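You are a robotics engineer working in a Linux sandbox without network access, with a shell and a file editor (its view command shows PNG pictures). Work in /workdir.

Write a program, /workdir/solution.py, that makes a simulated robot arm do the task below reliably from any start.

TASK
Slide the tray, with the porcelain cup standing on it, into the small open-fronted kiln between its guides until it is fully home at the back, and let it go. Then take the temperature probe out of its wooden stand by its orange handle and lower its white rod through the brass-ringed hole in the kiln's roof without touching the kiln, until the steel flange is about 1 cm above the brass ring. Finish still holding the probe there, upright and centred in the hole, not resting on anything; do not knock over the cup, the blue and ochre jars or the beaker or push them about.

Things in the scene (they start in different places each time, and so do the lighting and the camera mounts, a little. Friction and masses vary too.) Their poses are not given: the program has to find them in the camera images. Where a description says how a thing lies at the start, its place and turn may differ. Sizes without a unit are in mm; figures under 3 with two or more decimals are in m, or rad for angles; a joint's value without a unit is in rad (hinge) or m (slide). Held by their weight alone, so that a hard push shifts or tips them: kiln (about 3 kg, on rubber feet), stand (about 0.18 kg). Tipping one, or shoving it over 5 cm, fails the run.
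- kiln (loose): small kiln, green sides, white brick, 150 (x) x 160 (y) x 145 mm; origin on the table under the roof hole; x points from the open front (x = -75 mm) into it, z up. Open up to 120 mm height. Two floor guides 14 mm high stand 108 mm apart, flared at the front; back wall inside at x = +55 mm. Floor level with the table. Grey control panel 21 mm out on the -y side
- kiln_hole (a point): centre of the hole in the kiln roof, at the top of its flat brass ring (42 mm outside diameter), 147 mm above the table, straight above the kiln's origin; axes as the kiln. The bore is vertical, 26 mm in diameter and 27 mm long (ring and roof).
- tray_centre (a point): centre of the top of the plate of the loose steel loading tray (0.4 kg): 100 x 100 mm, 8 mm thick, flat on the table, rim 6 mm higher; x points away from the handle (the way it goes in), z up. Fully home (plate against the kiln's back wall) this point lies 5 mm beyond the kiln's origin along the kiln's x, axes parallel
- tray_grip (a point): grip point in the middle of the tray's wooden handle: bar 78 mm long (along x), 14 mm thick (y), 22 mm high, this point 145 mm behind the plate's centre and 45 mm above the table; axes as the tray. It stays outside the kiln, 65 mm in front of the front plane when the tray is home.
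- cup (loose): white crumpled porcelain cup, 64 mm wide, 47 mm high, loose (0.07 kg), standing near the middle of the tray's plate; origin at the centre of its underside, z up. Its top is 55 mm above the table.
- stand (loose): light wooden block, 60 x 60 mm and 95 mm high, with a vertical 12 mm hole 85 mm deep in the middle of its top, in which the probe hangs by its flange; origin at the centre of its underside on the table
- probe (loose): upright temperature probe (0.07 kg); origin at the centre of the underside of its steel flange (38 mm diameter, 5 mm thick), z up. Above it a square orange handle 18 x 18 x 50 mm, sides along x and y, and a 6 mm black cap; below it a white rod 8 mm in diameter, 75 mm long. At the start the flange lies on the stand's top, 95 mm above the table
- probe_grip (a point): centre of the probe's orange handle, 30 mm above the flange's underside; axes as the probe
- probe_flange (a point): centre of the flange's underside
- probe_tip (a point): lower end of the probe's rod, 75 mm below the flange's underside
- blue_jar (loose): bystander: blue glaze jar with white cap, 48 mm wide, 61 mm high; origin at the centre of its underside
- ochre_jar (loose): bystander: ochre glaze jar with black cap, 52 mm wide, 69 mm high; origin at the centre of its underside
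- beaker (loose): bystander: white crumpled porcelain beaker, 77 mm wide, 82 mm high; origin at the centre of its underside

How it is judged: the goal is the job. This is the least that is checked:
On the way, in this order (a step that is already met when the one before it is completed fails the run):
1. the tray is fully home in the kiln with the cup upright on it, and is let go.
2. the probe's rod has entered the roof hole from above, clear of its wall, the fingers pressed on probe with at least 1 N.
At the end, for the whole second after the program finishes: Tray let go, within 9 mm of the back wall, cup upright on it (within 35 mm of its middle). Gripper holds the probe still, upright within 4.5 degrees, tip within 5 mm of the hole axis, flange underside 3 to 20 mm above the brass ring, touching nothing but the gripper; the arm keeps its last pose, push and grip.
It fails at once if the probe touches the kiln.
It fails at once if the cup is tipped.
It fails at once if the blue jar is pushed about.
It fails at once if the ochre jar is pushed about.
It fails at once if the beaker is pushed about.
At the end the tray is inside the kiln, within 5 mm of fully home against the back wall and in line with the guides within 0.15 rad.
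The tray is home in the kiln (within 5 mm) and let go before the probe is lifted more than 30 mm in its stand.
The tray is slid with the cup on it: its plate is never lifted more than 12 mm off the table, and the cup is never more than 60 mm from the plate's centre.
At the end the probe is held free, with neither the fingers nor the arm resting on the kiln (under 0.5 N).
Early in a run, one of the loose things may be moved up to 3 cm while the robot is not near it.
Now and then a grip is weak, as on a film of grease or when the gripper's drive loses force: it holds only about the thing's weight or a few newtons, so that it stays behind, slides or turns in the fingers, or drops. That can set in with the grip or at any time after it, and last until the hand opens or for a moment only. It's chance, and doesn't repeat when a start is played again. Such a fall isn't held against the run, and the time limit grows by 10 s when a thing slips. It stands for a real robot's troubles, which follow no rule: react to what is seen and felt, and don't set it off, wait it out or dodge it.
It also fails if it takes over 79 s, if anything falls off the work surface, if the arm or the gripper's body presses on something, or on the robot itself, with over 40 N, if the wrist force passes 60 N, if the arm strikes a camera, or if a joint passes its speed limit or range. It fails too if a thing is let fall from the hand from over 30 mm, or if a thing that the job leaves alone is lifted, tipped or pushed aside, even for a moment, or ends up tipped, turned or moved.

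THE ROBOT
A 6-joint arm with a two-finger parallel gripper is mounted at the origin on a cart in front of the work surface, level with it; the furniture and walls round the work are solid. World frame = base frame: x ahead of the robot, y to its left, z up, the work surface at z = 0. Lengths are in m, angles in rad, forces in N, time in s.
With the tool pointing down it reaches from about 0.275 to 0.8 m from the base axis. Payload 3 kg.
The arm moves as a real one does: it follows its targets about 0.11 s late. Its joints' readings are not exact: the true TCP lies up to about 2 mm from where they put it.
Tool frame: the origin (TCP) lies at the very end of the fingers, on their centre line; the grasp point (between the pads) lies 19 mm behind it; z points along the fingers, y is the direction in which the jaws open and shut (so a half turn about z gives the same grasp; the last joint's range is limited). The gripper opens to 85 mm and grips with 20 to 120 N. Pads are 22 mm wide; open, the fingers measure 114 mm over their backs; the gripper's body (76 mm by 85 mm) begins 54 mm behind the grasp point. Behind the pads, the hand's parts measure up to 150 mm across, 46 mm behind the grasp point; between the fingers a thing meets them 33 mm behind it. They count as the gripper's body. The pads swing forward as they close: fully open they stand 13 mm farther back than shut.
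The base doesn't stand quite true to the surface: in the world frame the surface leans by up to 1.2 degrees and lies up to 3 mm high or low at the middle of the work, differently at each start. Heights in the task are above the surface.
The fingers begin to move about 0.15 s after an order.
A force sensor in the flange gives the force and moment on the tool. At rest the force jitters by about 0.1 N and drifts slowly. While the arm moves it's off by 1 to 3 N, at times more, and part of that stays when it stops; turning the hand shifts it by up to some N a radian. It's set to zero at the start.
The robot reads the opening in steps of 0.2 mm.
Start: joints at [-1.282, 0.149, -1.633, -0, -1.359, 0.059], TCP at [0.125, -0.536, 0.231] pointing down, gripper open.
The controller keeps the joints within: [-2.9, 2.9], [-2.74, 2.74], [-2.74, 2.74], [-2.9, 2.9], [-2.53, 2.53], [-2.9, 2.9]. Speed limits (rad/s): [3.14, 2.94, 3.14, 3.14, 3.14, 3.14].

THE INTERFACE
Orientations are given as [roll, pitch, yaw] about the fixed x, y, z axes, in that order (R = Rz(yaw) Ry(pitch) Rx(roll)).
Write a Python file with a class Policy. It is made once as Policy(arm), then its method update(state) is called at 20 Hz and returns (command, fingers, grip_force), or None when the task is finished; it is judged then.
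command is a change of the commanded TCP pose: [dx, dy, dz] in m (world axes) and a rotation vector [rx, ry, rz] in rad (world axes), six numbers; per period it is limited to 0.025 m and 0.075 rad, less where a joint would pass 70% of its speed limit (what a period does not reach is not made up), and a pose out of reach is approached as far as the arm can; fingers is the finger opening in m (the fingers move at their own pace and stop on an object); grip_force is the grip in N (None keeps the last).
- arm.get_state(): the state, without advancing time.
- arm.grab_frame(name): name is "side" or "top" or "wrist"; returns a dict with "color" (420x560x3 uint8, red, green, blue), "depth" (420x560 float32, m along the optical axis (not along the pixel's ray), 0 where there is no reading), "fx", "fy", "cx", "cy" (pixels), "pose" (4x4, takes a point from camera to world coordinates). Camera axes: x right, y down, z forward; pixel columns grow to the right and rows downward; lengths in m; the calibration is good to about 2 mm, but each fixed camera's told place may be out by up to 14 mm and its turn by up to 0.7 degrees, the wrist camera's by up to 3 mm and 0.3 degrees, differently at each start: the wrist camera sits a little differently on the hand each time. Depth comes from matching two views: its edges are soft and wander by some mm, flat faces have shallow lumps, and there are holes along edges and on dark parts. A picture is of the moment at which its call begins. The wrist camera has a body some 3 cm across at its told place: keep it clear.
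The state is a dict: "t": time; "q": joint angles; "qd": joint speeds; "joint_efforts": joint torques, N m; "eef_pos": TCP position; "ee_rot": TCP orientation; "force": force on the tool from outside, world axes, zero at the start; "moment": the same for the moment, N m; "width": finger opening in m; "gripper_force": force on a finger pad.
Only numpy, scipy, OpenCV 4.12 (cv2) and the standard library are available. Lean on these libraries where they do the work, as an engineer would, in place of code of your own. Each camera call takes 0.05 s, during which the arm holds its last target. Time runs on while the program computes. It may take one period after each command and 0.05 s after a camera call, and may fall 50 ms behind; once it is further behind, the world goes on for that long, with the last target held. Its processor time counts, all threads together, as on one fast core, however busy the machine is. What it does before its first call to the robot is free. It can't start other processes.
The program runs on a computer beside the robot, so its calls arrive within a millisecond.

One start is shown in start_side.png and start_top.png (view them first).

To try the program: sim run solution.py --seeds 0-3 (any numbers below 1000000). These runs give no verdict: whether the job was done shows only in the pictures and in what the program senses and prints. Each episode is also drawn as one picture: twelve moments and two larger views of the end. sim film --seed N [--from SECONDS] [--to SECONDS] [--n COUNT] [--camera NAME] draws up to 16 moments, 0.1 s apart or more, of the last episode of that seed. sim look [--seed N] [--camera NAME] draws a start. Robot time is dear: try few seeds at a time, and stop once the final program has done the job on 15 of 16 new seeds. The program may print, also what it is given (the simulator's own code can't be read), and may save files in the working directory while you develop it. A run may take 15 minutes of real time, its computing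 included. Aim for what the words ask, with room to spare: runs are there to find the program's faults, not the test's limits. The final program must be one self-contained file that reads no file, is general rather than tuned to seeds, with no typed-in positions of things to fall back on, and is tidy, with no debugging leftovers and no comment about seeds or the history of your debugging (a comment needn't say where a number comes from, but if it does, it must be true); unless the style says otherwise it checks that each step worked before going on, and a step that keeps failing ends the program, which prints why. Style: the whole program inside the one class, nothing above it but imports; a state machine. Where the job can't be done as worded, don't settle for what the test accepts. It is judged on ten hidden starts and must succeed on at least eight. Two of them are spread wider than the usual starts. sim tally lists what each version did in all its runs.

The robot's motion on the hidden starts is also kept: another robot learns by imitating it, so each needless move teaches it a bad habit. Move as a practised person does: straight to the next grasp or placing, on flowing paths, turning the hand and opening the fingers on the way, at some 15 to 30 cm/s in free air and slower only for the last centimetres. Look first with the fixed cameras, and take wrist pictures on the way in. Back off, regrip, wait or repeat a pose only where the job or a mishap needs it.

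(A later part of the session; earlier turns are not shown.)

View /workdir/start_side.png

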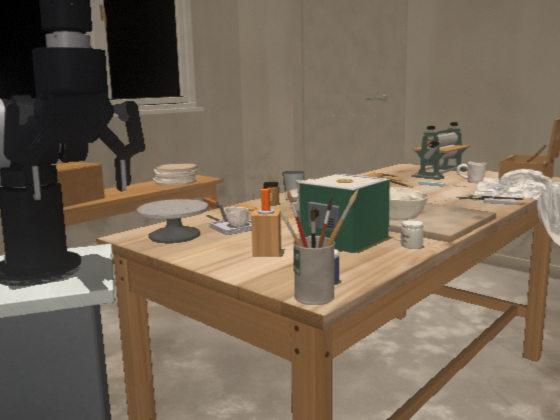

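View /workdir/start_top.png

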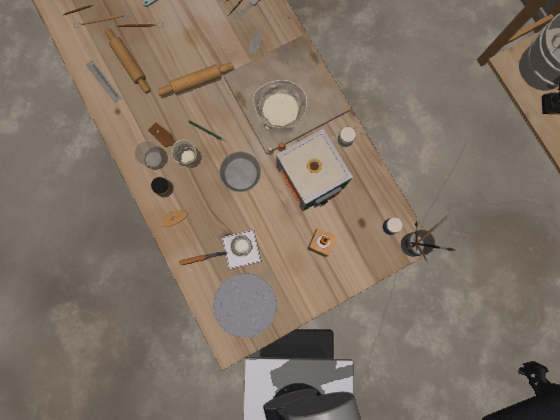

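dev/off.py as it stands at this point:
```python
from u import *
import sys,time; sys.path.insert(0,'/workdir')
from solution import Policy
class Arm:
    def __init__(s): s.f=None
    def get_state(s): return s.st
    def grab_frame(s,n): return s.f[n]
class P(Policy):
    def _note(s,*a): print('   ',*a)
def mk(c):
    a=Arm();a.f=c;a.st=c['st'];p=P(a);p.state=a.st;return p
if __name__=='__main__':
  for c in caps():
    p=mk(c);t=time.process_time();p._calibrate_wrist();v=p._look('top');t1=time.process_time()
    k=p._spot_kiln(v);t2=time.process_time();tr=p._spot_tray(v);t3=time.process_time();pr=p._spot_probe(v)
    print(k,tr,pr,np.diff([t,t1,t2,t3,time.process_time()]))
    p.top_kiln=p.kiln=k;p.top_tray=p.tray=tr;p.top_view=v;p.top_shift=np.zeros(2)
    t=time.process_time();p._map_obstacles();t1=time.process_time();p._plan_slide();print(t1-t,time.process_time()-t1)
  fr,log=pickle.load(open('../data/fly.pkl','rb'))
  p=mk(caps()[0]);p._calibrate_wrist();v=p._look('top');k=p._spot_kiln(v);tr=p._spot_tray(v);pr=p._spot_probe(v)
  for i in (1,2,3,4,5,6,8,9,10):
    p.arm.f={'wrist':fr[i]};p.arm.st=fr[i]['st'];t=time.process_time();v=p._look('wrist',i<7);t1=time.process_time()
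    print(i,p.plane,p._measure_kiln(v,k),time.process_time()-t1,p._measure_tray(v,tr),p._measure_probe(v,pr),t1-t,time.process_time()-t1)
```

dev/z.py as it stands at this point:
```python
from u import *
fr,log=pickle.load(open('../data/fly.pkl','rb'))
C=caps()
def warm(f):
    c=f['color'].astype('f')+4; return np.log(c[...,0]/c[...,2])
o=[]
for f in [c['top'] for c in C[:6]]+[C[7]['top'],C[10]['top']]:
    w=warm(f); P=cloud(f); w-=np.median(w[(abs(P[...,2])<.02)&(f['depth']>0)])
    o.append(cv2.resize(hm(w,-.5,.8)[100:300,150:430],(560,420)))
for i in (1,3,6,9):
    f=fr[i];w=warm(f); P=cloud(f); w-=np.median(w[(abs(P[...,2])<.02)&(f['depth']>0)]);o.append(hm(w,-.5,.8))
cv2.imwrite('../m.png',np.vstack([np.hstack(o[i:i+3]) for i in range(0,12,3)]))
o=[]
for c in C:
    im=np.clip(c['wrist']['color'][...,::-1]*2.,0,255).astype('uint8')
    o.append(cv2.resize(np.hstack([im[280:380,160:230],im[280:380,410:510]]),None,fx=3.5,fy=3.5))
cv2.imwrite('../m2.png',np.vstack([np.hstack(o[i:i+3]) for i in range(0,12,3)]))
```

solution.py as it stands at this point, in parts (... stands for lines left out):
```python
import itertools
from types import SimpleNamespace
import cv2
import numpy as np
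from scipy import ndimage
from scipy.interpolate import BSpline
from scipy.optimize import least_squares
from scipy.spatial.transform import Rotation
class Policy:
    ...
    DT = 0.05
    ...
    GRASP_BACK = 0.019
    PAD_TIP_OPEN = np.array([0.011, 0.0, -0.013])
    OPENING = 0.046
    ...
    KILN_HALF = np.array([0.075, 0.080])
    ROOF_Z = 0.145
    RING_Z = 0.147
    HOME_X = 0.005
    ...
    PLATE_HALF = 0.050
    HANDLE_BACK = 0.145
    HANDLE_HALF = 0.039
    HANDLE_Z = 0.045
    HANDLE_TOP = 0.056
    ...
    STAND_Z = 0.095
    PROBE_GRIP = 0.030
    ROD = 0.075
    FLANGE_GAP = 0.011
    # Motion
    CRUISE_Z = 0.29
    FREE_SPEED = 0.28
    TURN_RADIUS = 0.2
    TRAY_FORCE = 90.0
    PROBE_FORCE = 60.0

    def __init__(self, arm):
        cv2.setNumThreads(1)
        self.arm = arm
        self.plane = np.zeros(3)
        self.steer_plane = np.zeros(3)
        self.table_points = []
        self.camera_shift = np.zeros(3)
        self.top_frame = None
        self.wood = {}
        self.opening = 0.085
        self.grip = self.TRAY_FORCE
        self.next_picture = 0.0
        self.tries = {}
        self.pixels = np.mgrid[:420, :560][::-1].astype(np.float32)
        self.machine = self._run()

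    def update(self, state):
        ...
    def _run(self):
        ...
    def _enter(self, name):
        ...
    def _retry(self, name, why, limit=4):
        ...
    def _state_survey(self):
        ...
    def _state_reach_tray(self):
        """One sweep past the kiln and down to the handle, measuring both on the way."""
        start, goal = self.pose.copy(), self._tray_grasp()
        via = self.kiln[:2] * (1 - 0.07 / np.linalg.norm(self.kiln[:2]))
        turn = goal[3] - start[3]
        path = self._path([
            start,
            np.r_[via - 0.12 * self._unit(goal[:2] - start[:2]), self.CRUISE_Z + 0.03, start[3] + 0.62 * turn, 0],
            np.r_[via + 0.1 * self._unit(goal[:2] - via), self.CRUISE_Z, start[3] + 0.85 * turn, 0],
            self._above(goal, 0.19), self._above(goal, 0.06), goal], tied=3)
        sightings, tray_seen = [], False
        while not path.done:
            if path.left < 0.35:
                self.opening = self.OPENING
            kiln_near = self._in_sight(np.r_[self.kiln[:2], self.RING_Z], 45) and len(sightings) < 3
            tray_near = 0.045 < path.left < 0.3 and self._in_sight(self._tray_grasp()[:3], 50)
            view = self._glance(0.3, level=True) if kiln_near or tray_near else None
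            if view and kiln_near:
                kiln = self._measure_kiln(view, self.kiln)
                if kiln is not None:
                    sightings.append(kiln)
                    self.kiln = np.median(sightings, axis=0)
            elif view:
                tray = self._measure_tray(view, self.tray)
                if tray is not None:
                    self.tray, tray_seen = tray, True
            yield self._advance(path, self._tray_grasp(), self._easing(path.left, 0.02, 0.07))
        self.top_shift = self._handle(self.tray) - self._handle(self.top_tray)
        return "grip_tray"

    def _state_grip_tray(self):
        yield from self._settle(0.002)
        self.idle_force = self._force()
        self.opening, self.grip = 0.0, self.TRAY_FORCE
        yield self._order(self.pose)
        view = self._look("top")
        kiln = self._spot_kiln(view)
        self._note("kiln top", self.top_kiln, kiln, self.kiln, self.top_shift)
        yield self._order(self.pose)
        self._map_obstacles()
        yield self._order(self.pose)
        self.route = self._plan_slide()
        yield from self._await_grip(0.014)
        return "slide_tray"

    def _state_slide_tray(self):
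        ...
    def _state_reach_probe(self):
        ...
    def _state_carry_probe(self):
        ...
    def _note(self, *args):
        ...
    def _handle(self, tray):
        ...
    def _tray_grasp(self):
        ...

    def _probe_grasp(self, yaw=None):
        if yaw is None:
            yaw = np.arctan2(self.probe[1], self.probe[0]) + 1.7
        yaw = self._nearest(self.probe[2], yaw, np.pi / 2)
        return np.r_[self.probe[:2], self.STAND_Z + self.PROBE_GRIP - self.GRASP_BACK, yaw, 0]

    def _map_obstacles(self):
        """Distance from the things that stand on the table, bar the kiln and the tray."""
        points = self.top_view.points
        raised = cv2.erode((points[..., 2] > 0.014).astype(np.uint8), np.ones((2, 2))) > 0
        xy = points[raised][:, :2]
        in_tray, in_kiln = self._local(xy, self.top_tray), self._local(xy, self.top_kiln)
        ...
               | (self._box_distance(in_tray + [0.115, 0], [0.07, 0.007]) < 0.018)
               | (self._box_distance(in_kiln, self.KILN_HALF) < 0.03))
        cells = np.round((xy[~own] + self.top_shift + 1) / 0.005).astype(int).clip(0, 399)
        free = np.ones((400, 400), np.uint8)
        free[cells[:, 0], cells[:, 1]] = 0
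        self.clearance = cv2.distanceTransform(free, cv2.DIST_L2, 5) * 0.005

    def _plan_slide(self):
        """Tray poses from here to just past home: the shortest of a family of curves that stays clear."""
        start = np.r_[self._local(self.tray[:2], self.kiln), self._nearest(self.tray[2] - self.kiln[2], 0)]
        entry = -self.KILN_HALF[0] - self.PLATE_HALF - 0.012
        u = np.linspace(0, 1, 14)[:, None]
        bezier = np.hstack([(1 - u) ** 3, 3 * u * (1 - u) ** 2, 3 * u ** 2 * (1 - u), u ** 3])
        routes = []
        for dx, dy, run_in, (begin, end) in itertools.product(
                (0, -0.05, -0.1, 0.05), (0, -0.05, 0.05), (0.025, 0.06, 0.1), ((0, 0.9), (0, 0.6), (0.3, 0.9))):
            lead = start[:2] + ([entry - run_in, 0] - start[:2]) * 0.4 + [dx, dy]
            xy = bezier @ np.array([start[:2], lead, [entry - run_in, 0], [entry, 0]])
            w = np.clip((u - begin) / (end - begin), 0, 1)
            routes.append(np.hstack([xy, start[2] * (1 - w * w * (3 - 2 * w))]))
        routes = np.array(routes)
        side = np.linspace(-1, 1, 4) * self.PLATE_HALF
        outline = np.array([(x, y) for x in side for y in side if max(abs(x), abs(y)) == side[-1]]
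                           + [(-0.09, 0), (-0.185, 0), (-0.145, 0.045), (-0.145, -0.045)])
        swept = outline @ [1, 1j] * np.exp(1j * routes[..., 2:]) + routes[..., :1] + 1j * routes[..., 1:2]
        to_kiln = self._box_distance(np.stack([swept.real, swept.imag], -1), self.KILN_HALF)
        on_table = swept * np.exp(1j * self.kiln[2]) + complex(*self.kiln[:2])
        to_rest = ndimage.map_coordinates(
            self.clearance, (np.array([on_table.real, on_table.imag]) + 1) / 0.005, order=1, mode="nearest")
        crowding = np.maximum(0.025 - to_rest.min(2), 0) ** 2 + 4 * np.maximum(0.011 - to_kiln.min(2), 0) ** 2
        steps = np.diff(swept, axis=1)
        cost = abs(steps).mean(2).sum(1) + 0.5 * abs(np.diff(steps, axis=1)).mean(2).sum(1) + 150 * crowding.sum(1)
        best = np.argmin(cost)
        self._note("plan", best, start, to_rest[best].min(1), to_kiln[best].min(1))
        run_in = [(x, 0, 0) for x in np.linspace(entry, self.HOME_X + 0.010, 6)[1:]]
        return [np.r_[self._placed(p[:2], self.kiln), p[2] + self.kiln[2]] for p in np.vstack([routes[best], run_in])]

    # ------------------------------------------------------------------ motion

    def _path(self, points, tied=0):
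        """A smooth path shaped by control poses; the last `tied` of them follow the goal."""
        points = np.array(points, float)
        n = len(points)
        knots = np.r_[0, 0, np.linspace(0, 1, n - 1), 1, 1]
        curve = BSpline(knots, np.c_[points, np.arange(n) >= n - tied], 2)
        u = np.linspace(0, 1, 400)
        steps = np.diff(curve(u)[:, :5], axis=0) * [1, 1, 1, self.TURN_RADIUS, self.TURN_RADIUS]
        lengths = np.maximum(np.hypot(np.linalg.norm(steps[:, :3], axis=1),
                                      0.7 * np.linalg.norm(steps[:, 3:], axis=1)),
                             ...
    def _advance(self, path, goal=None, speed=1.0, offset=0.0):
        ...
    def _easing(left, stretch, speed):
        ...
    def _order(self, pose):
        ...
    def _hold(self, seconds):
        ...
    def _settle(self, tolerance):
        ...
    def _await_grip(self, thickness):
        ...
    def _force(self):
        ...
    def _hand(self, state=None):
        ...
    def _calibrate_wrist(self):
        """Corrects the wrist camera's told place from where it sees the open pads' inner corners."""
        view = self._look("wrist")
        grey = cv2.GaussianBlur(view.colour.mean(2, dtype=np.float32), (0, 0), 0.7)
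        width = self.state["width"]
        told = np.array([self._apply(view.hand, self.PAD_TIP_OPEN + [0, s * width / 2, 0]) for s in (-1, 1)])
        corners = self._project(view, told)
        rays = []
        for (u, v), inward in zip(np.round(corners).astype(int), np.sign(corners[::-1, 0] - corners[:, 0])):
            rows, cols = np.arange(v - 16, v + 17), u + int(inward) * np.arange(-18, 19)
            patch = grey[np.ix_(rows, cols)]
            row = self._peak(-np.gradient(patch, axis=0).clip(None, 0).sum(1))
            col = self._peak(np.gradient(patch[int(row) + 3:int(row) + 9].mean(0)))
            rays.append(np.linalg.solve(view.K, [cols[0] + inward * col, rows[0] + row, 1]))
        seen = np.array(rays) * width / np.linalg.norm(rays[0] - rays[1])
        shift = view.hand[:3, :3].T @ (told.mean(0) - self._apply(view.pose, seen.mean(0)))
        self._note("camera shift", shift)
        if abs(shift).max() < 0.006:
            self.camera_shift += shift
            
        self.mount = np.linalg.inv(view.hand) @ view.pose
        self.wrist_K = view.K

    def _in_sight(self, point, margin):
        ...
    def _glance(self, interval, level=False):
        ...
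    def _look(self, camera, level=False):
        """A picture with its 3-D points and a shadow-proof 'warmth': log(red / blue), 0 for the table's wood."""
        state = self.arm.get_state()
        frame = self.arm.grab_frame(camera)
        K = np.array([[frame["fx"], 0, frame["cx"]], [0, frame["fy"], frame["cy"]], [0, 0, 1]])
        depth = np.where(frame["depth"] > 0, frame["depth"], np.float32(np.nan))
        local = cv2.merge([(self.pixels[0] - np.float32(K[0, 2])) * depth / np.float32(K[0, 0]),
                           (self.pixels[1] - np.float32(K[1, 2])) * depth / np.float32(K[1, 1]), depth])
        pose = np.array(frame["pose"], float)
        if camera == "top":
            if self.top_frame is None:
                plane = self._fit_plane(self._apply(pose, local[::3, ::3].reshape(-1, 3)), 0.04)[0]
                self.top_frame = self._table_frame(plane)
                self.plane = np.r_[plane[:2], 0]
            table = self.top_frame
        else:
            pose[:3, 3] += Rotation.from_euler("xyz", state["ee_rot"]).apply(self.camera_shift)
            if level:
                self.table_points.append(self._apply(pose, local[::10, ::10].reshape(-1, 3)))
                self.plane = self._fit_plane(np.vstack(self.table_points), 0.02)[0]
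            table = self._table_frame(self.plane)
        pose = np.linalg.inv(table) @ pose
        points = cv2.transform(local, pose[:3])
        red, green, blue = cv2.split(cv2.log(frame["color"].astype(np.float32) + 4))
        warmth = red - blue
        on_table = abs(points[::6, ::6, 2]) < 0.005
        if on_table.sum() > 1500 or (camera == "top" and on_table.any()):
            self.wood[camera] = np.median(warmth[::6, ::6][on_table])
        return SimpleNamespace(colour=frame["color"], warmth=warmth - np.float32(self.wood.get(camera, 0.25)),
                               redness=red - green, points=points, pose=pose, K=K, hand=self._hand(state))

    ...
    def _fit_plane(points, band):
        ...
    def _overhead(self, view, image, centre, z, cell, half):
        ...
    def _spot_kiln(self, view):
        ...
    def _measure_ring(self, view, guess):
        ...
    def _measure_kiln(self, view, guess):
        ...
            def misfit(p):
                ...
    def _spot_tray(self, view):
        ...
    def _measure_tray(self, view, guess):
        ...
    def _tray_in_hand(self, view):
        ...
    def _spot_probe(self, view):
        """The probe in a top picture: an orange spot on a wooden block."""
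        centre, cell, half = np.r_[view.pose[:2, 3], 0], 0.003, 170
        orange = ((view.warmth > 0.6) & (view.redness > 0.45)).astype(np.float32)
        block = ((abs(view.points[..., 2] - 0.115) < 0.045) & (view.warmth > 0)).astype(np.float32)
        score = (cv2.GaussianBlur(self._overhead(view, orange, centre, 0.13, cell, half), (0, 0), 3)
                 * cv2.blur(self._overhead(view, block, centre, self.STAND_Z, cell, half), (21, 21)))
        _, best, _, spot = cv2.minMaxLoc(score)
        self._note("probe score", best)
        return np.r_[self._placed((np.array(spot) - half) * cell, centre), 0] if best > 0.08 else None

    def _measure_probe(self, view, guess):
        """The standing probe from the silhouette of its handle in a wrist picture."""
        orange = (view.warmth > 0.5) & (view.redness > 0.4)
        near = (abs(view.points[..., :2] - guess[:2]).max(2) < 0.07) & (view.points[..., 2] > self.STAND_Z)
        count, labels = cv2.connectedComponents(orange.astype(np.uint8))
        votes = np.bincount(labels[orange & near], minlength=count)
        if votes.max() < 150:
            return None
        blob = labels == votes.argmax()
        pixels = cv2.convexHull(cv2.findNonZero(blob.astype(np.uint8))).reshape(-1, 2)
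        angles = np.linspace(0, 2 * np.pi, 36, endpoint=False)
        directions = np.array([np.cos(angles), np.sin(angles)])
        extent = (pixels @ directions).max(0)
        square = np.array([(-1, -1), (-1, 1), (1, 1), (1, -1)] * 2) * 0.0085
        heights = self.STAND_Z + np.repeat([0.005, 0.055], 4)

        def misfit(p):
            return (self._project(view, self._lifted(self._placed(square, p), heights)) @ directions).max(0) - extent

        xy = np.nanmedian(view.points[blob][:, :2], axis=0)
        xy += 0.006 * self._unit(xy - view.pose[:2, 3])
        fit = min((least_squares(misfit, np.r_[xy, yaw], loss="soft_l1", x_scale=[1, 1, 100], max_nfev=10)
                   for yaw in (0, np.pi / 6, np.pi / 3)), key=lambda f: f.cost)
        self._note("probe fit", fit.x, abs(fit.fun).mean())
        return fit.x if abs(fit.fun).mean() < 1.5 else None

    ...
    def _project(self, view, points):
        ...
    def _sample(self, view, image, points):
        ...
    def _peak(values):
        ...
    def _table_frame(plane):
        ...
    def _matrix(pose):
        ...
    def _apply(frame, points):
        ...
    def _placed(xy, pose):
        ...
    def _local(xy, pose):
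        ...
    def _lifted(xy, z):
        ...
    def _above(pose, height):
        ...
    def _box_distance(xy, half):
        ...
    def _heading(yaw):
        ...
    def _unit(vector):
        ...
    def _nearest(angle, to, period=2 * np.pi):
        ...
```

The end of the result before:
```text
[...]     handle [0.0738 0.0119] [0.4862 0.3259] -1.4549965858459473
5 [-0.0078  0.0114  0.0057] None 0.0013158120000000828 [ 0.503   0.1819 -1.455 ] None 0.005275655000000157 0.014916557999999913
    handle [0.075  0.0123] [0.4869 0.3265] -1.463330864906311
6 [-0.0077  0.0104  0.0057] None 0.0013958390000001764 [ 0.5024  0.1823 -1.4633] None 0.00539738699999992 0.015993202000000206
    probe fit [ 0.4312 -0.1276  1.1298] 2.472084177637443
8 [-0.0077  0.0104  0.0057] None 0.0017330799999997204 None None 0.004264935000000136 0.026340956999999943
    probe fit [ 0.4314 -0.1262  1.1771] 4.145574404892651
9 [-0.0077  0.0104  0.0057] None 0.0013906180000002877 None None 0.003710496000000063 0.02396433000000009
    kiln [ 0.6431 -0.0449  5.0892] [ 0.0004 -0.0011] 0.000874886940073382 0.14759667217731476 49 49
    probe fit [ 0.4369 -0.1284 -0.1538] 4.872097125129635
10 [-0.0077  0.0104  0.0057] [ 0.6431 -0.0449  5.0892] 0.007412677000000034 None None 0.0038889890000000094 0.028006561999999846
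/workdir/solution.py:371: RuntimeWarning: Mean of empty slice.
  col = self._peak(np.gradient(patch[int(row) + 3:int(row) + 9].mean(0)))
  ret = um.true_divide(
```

```bash
cd /workdir/dev; cat > z.py <<'E'
from off import *
fr,log=pickle.load(open('../data/fly.pkl','rb'))
p=mk(caps()[0]);p._look('top')
o=[]
def view(i):
    p.arm.f={'wrist':fr[i]};p.arm.st=fr[i]['st'];return p._look('wrist',True)
for i,(x0,y0) in ((8,(240,160)),(9,(240,190)),(1,(235,275))):
    v=view(i);S=6
    im=cv2.resize(np.clip(v.colour[y0:y0+100,x0:x0+100,::-1]*1.8,0,255).astype('uint8'),None,fx=S,fy=S,interpolation=cv2.INTER_CUBIC)
    sq=np.array([(-1,-1),(-1,1),(1,1),(1,-1)])*.009
    for z in (.1,.15):
        px=p._project(v,p._lifted(p._placed(sq,np.array([.4314,-.1265,1.13])),z))
        cv2.polylines(im,[((px-[x0,y0]+.5)*S).astype(int)],True,(0,255,0))
    o.append(im)
    m=(v.warmth>.5)&(v.redness>.4); print(v.warmth[y0+50,x0+30:x0+70:3],v.redness[y0+50,x0+30:x0+70:3])
    im[cv2.morphologyEx(cv2.resize(m[y0:y0+100,x0:x0+100].astype('uint8'),None,fx=S,fy=S,interpolation=0),cv2.MORPH_GRADIENT,np.ones((2,2)))>0]=(255,0,0)
v=view(4);Q=v.points[60:260,420:].reshape(-1,3);Q=Q[np.isfinite(Q[:,2])]
c,r=cv2.minEnclosingCircle(Q[(Q[:,2]>.02)&(Q[:,2]<.05)][:,:2].copy());print(c,r)
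im=np.zeros((600,600,3),'uint8')
for q in Q: cv2.circle(im,(int(np.hypot(*(q[:2]-c))*6000),int(500-q[2]*6000)),0,(255,255,255))
o.append(im)
v=view(3);k=np.array([.6402,-.0429,5.0875])
for z in (0,.014):
    im=p._overhead(v,v.colour[...,::-1].copy(),k,z,1/3000,300);im=np.clip(im*1.5,0,255).astype('uint8')
    for y in (-54,54,-60,60): cv2.line(im,(0,300+y*3),(50,300+y*3),(0,255,0))
    cv2.line(im,(75,0),(75,600),(0,255,0));o.append(im[:600,:600])
cv2.imwrite('../m.png',np.vstack([np.hstack(o[:3]),np.hstack(o[3:])]))
E
python3 z.py
```

View /workdir/m.png

```text
[-0.2582 -0.1393  0.8085  0.8085  0.7909  0.8007  0.774   0.774   0.8007  0.7577  0.748  -0.1382 -0.235  -0.235 ] [-0.0235  0.0592  0.5042  0.5208  0.4978  0.5076  0.4916  0.5076  0.5239  0.5013  0.5239  0.0599 -0.0118 -0.0118]
[-0.1366  0.7627  0.8002  0.7627  0.7399  0.7827  0.8673  0.756   0.7399  0.7827  0.8101  0.7827  0.7926 -0.0846] [0.0599 0.5008 0.5108 0.5008 0.4818 0.5208 0.5376 0.5042 0.4978 0.5042 0.5208 0.5208 0.5141 0.1105]
[ 0.1579  0.189   0.3063  0.7442  0.7263  0.733   0.7741  0.7937  0.6981  0.7741  0.7516  0.182   0.1876 -0.0245] [0.1898 0.1798 0.2796 0.5108 0.4855 0.4813 0.5295 0.4997 0.5035 0.5295 0.5261 0.1917 0.1869 0.104 ]
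(0.7042648196220398, 0.18011634051799774) 0.06946660578250885
```

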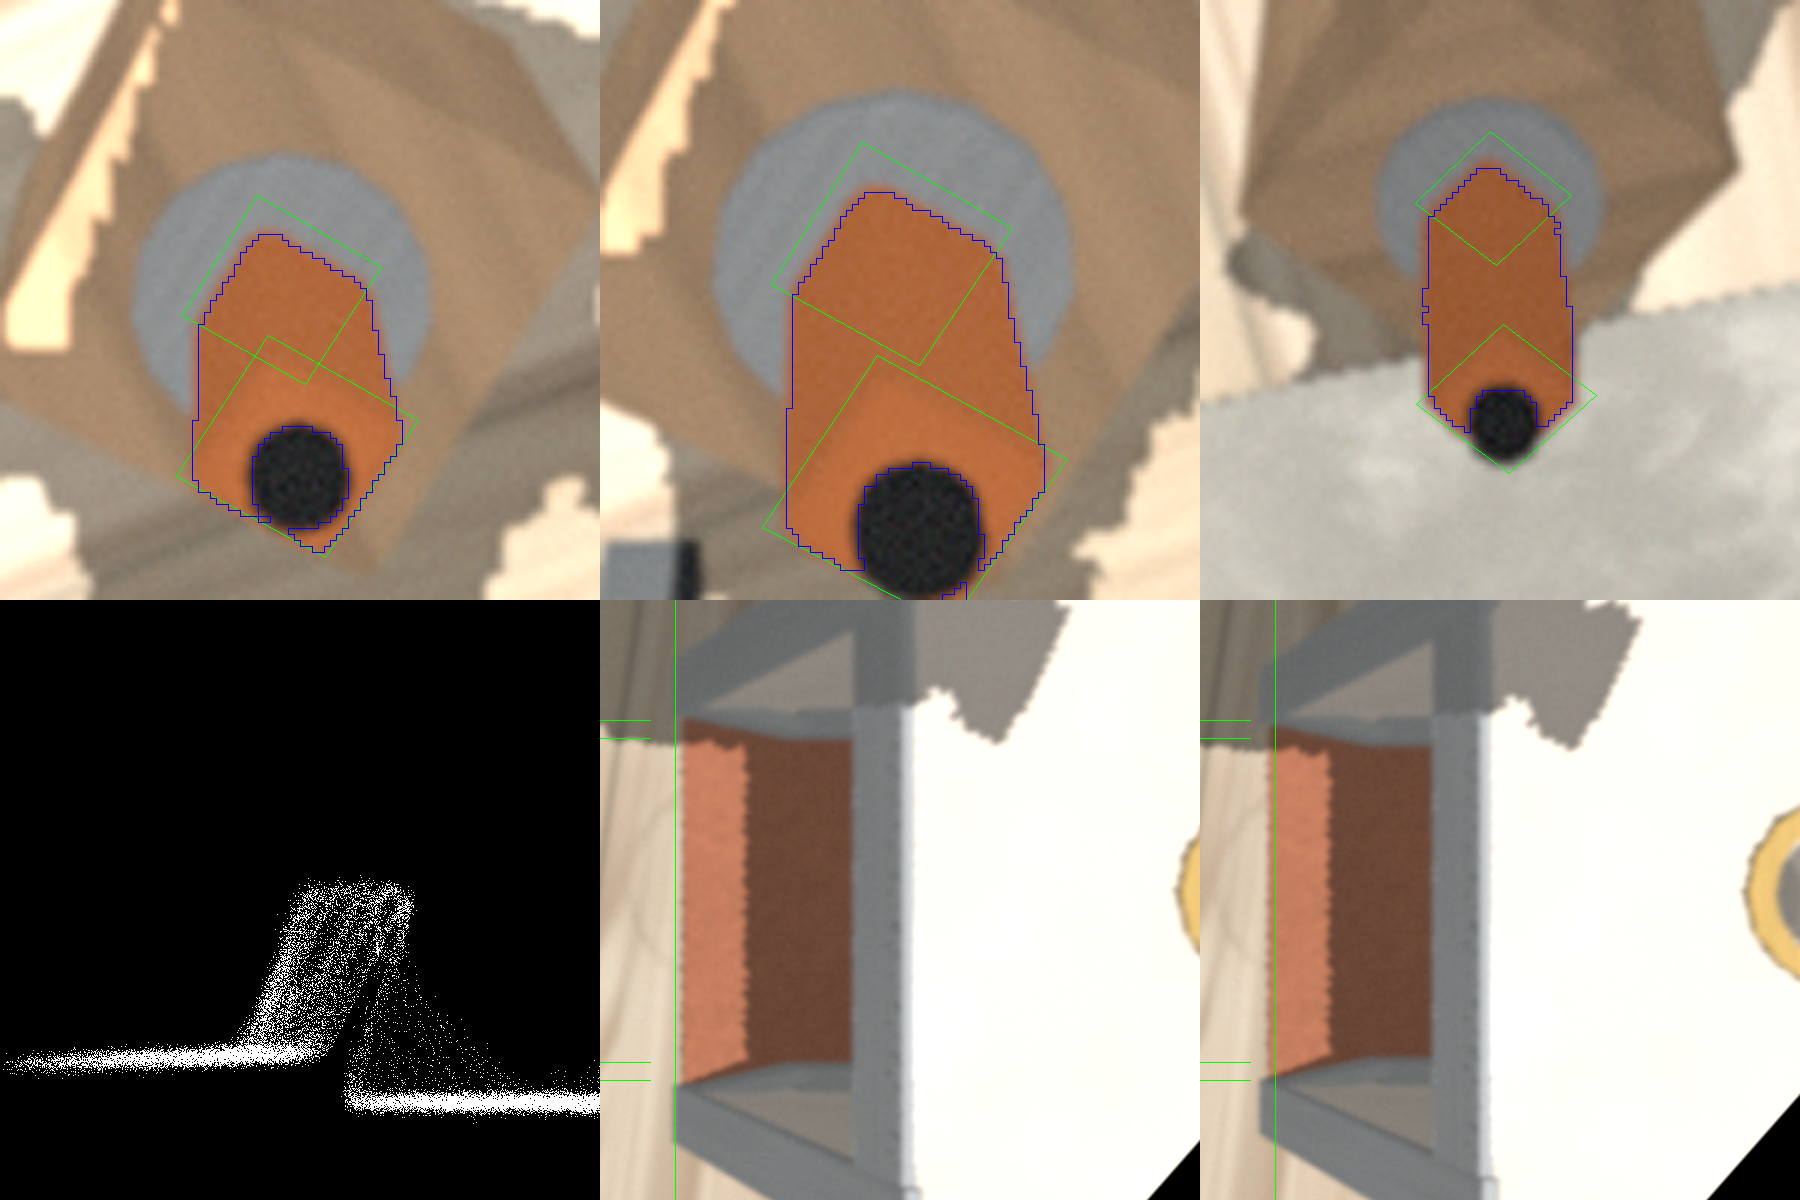

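```bash
cd /workdir; cat > dev/ed.py <<'E'
import re
def sub(a,b,fn='/workdir/solution.py'):
    s=open(fn).read(); assert s.count(a)==1,(s.count(a),a); open(fn,'w').write(s.replace(a,b))
def meth(name,new,fn='/workdir/solution.py'):
    s=open(fn).read()
    m=re.search(r'(    @staticmethod\n)?    def %s\(.*?\n(?=\n    (def |@|# ---)|\Z)'%name,s,re.S); assert m,name
    open(fn,'w').write(s[:m.start()]+new.strip('\n')+'\n'+s[m.end():] if new else s[:m.start()]+s[m.end()+1:])
E
cd dev; cat > e1.py <<'E'
from ed import *
sub('''            row = self._peak(-np.gradient(patch, axis=0).clip(None, 0).sum(1))
''','''            row = self._peak(-np.gradient(patch[:, 4:16].mean(1)))
            row = min(row, 22)
''')
sub("* 0.0085\n        heights = self.STAND_Z + np.repeat([0.005, 0.055], 4)","* 0.0065\n        heights = self.STAND_Z + np.repeat([0.0075, 0.0525], 4)")
sub("orange = (view.warmth > 0.5) & (view.redness > 0.4)","orange = (view.warmth > 0.45) & (view.redness > 0.36)")
sub("""            return (self._project(view, self._lifted(self._placed(square, p), heights)) @ directions).max(0) - extent
""","""            corners = self._lifted(self._placed(square, p), heights)
            rounding = 0.0022 * view.K[0, 0] / ((corners - view.pose[:3, 3]) @ view.pose[:3, 2])
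            return (self._project(view, corners) @ directions + rounding[:, None]).max(0) - extent
""")
sub("if best > 0.08 else","if best > 0.03 else")
sub("orange = ((view.warmth > 0.6) & (view.redness > 0.45)).astype(np.float32)","orange = np.clip((view.warmth - 0.4) / 0.3, 0, 1) * np.clip((view.redness - 0.3) / 0.2, 0, 1)")
meth('_map_obstacles','''
    def _map_obstacles(self, top_views):
        """Signed distance from what stands on the table, bar the kiln and the tray.

        Wrist pictures count wherever they show the table; the top camera fills in the rest.
        """
        def cells(xy):
            index = np.round((xy + 1) / self.CELL).astype(int).clip(0, size - 1)
            grid = np.zeros((size, size), np.uint8)
            grid[index[:, 0], index[:, 1]] = 1
            return grid

        def others(points, low, shift=0.0):
            xy = points[(points[:, 2] > low) & (points[:, 2] < 0.11), :2] + shift
            keep = self._box_distance(self._local(xy, self.kiln), self.KILN_HALF) > 0.03
            for tray in trays:
                local = self._local(xy, tray)
                keep &= self._box_distance(local, self.PLATE_HALF) > 0.012
                keep &= self._box_distance(local + [0.115, 0], [0.07, 0.007]) > 0.018
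            return cells(xy[keep])

        size = round(2 / self.CELL)
        trays = [self.tray, self.top_tray + np.r_[self.top_shift, 0]]
        top = others(np.vstack([v.points.reshape(-1, 3) for v in top_views]), 0.016, self.top_shift)
        wrist = np.vstack(self.wrist_points)
        blocked = others(wrist, 0.012) | (top & (1 - cells(wrist[abs(wrist[:, 2]) < 0.012, :2])))
        blocked = cv2.morphologyEx(blocked, cv2.MORPH_CLOSE, np.ones((3, 3), np.uint8))
        cv2.drawContours(blocked, cv2.findContours(blocked, cv2.RETR_EXTERNAL, cv2.CHAIN_APPROX_NONE)[0], -1, 1, -1)
        blocked = cv2.morphologyEx(blocked, cv2.MORPH_OPEN, np.ones((3, 3), np.uint8))
        outside, inside = (cv2.distanceTransform(g, cv2.DIST_L2, 5) for g in (1 - blocked, blocked))
        self.clearance = cv2.GaussianBlur(outside - inside, (0, 0), 1) * self.CELL
''')
meth('_plan_slide','''
    def _plan_slide(self):
        """Tray poses from here to just past home: a short, smooth curve that keeps clear of things."""
        start = np.r_[self._local(self.tray[:2], self.kiln), self._nearest(self.tray[2] - self.kiln[2], 0)]
        inside = np.array([-0.075, 0, 0])
        side = np.linspace(-1, 1, 8) * self.PLATE_HALF
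        outline = np.array([complex(x, y) for x in side for y in side if max(abs(x), abs(y)) == side[-1]]
                           + [-0.09, -0.18, -0.145 + 0.035j, -0.145 - 0.035j])
        spline = BSpline.design_matrix(np.linspace(0, 1, 24), np.r_[0, 0, 0, np.linspace(0, 1, 5), 1, 1, 1], 3).toarray()

        def route(free):
            return spline @ np.vstack([start, free.reshape(4, 3), inside - [0.02, 0, 0], inside])

        def gaps(poses):
            swept = outline * np.exp(1j * poses[:, 2:]) + poses[:, :1] + 1j * poses[:, 1:2]
            walls = self._box_distance(np.stack([swept.real, abs(swept.imag) - 0.072], -1), [0.076, 0.010])
            placed = swept * np.exp(1j * self.kiln[2]) + complex(*self.kiln[:2])
            rest = ndimage.map_coordinates(self.clearance, (np.array([placed.real, placed.imag]) + 1) / self.CELL,
                                           order=1, mode="nearest")
            return swept, walls.min(1), rest.min(1)

        def cost(free):
            poses = route(free)
            swept, walls, rest = gaps(poses)
            steps = np.diff(swept[:, [0, 27, -3]], axis=0).ravel()
            bends = np.diff(swept[:, [0, 27, -3]], 2, axis=0).ravel()
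            entered = np.clip((poses[:, 0] + 0.16) / 0.04, 0, 1)
            return np.r_[steps.real, steps.imag, 4 * bends.real, 4 * bends.imag,
                         6 * (0.012 - walls).clip(0), 1.5 * (0.022 - rest).clip(0), 5 * (0.008 - rest).clip(0),
                         3 * entered * (poses[:, 1] + self.PLATE_HALF * poses[:, 2]), 0.15 * entered * poses[:, 2]]

        guess = np.linspace(start, [-0.14, 0, 0], 5)[1:].ravel()
        fit = least_squares(cost, guess, x_scale=np.tile([1, 1, 8], 4), diff_step=1e-3, ftol=3e-3, max_nfev=14)
        self._note("plan", start, fit.nfev, *(g.min().round(4) for g in gaps(route(fit.x))[1:]))
        poses = np.vstack([route(fit.x), np.linspace(inside, [self.HOME_X + 0.010, 0, 0], 7)[1:]])
        return np.c_[self._placed(poses[:, :2], self.kiln), poses[:, 2] + self.kiln[2]]
''')
sub("    PROBE_FORCE = 60.0\n","    PROBE_FORCE = 60.0\n    CELL = 0.004\n")
sub("        self.table_points = []\n","        self.table_points = []\n        self.wrist_points = [np.zeros((0, 3))]\n")
sub("        points = cv2.transform(local, pose[:3])\n","        points = cv2.transform(local, pose[:3])\n        if level:\n            self.wrist_points.append(points[:300:2, ::2].reshape(-1, 3))\n")
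sub("self._map_obstacles()\n        yield","self._map_obstacles([view])\n        yield")
sub("self.top_shift = self._handle(self.tray) - self._handle(self.top_tray)","self.top_shift = self.kiln[:2] - self.top_kiln[:2]")
E
python3 e1.py
cat > z.py <<'E'
from off import *
o=[];sh=[]
for c in caps():
    p=mk(c);p._calibrate_wrist();v=p._look('top');sh.append(p.camera_shift)
    k=p._spot_kiln(v);tr=p._spot_tray(v);pr=p._spot_probe(v)
    p.top_kiln=p.kiln=k;p.top_tray=p.tray=tr;p.top_view=v;p.top_shift=np.zeros(2)
    t=time.process_time();p._map_obstacles([v]);t1=time.process_time();r=p._plan_slide();print(t1-t,time.process_time()-t1)
    cen=np.array([.55,.1,0]);im=p._overhead(v,v.colour[...,::-1].copy(),cen,.01,.001,300)
    def px(xy): return ((xy-cen[:2])*1000+300).astype(int)
    for q in r[::2]:
        cv2.polylines(im,[px(p._placed(np.array([(-1,-1),(-1,1),(1,1),(1,-1)])*.05,q))],True,(0,255,0))
    cv2.polylines(im,[px(np.array([p._handle(q) for q in r]))],False,(0,0,255),2)
    for ij in np.argwhere(abs(p.clearance)<.003): cv2.circle(im,px(ij*.004-1),1,(255,0,0))
    o.append(im[::-1])
print(np.mean(sh,0),np.std(sh,0))
cv2.imwrite('../m.png',np.vstack([np.hstack(o[i:i+4]) for i in range(0,12,4)]))
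fr,log=pickle.load(open('../data/fly.pkl','rb'))
p=mk(caps()[0]);p._calibrate_wrist();v=p._look('top');k=p._spot_kiln(v);tr=p._spot_tray(v);pr=p._spot_probe(v)
for i in (1,2,3,4,5,6,8,9,10):
    p.arm.f={'wrist':fr[i]};p.arm.st=fr[i]['st'];v=p._look('wrist',i<7)
    print(i,p.plane,p._measure_kiln(v,k),p._measure_tray(v,tr),p._measure_probe(v,pr))
E
OMP_NUM_THREADS=1 python3 z.py | grep -v '  kiln\|tray score'
```

View /workdir/m.png

```text
    camera shift [ 0.0055 -0.0042 -0.0051]
    probe score 0.2148381769657135
    plan [-0.2455 -0.0526 -0.2627] 4 0.0117 0.0221
0.009311614999999995 0.011227209999999932
    camera shift [0.0014 0.0022 0.0022]
    probe score 0.26858875155448914
    plan [-0.2075  0.0657 -0.6208] 4 0.0118 0.04
0.009091502999999945 0.011490977000000013
    camera shift [ 0.001  -0.      0.0029]
    probe score 0.17527110874652863
    plan [-0.1641  0.0203 -0.5827] 4 0.0118 0.0547
0.00918631000000003 0.010889737999999927
    camera shift [ 0.0028  0.     -0.0011]
    probe score 0.19626951217651367
    plan [-0.2526 -0.018  -0.4188] 4 0.0118 0.0698
0.009368755999999978 0.010718658000000048
    camera shift [ 0.0018 -0.0004  0.0014]
    probe score 0.26453399658203125
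    plan [-0.2167 -0.1587 -0.9243] 4 0.0111 0.0136
0.010195860000000057 0.012106903000000058
    camera shift [ 0.0013 -0.0007  0.    ]
    probe score 0.17745910584926605
    plan [-0.2775 -0.0062 -0.8396] 3 0.0116 0.0072
0.009282479000000121 0.008385558999999931
    camera shift [ 0.0003 -0.0008  0.004 ]
    probe score 0.08649241179227829
    plan [-0.3958  0.0402 -0.3875] 3 0.0118 0.045
0.008862632000000037 0.008379759999999958
    camera shift [0.0012 0.0011 0.0025]
    probe score 0.2088274508714676
    plan [-0.3392  0.0176 -0.1488] 3 0.0119 0.0408
0.00913965200000022 0.008893019999999918
    camera shift [0.0013 0.0009 0.0023]
    probe score 0.19807104766368866
    plan [-0.1655 -0.057  -0.5475] 6 0.0108 0.0085
0.01242403000000003 0.02369025700000016
    camera shift [ 0.0012 -0.0012  0.0025]
    probe score 0.11229754984378815
    plan [-0.3461 -0.055  -0.211 ] 3 0.0118 0.012
0.008981450999999918 0.008534142000000244
    camera shift [ 0.0025 -0.0009  0.0003]
    probe score 0.21092553436756134
    plan [-0.3218 -0.0894 -0.6226] 4 0.0107 0.0151
0.009103894000000334 0.010776265999999701
    camera shift [0.0024 0.0021 0.0005]
    probe score 0.16447089612483978
    plan [-0.2214 -0.1024 -0.3747] 5 0.0114 0.0316
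0.011718593999999971 0.019330946000000182
[ 0.0019 -0.0002  0.001 ] [0.0013 0.0016 0.0023]
    camera shift [ 0.0055 -0.0042 -0.0051]
    probe score 0.2148381769657135
    probe fit [ 0.4347 -0.1202 -0.3223] 2.156875510981486
1 [-0.0052  0.0176  0.0116] [ 0.6439 -0.0371  5.0879] None None
    probe fit [ 0.4337 -0.1199  1.0443] 1.9505826301333522
2 [-0.0057  0.017   0.0114] [ 0.6433 -0.0368  5.0875] None None
    handle [0.0225 0.0131] [0.4861 0.3049] -1.14291250705719
    probe fit [ 0.4457 -0.0889 -2.2461] 12.621769833806617
3 [-0.0066  0.0148  0.011 ] [ 0.641 -0.036  5.087] None None
    handle [0.0734 0.0123] [0.4825 0.331 ] -1.465950608253479
4 [-0.0075  0.0124  0.0108] None [ 0.4977  0.1868 -1.466 ] None
    handle [0.0738 0.0119] [0.4816 0.3311] -1.4549965858459473
5 [-0.0078  0.0113  0.0107] None [ 0.4983  0.1871 -1.455 ] None
    handle [0.075  0.0123] [0.4821 0.3315] -1.463330626487732
6 [-0.0077  0.0103  0.0107] None [ 0.4977  0.1874 -1.4633] None
    probe fit [ 0.4267 -0.1233  1.1288] 1.1425748636548994
8 [-0.0077  0.0103  0.0107] None None [ 0.4267 -0.1233  1.1288]
    probe fit [ 0.4267 -0.1226  1.1185] 2.2452070208155437
9 [-0.0077  0.0103  0.0107] None None None
    probe fit [ 0.4294 -0.1237 -0.4174] 3.0060964570778013
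10 [-0.0077  0.0103  0.0107] [ 0.6384 -0.0398  5.0895] None None
```

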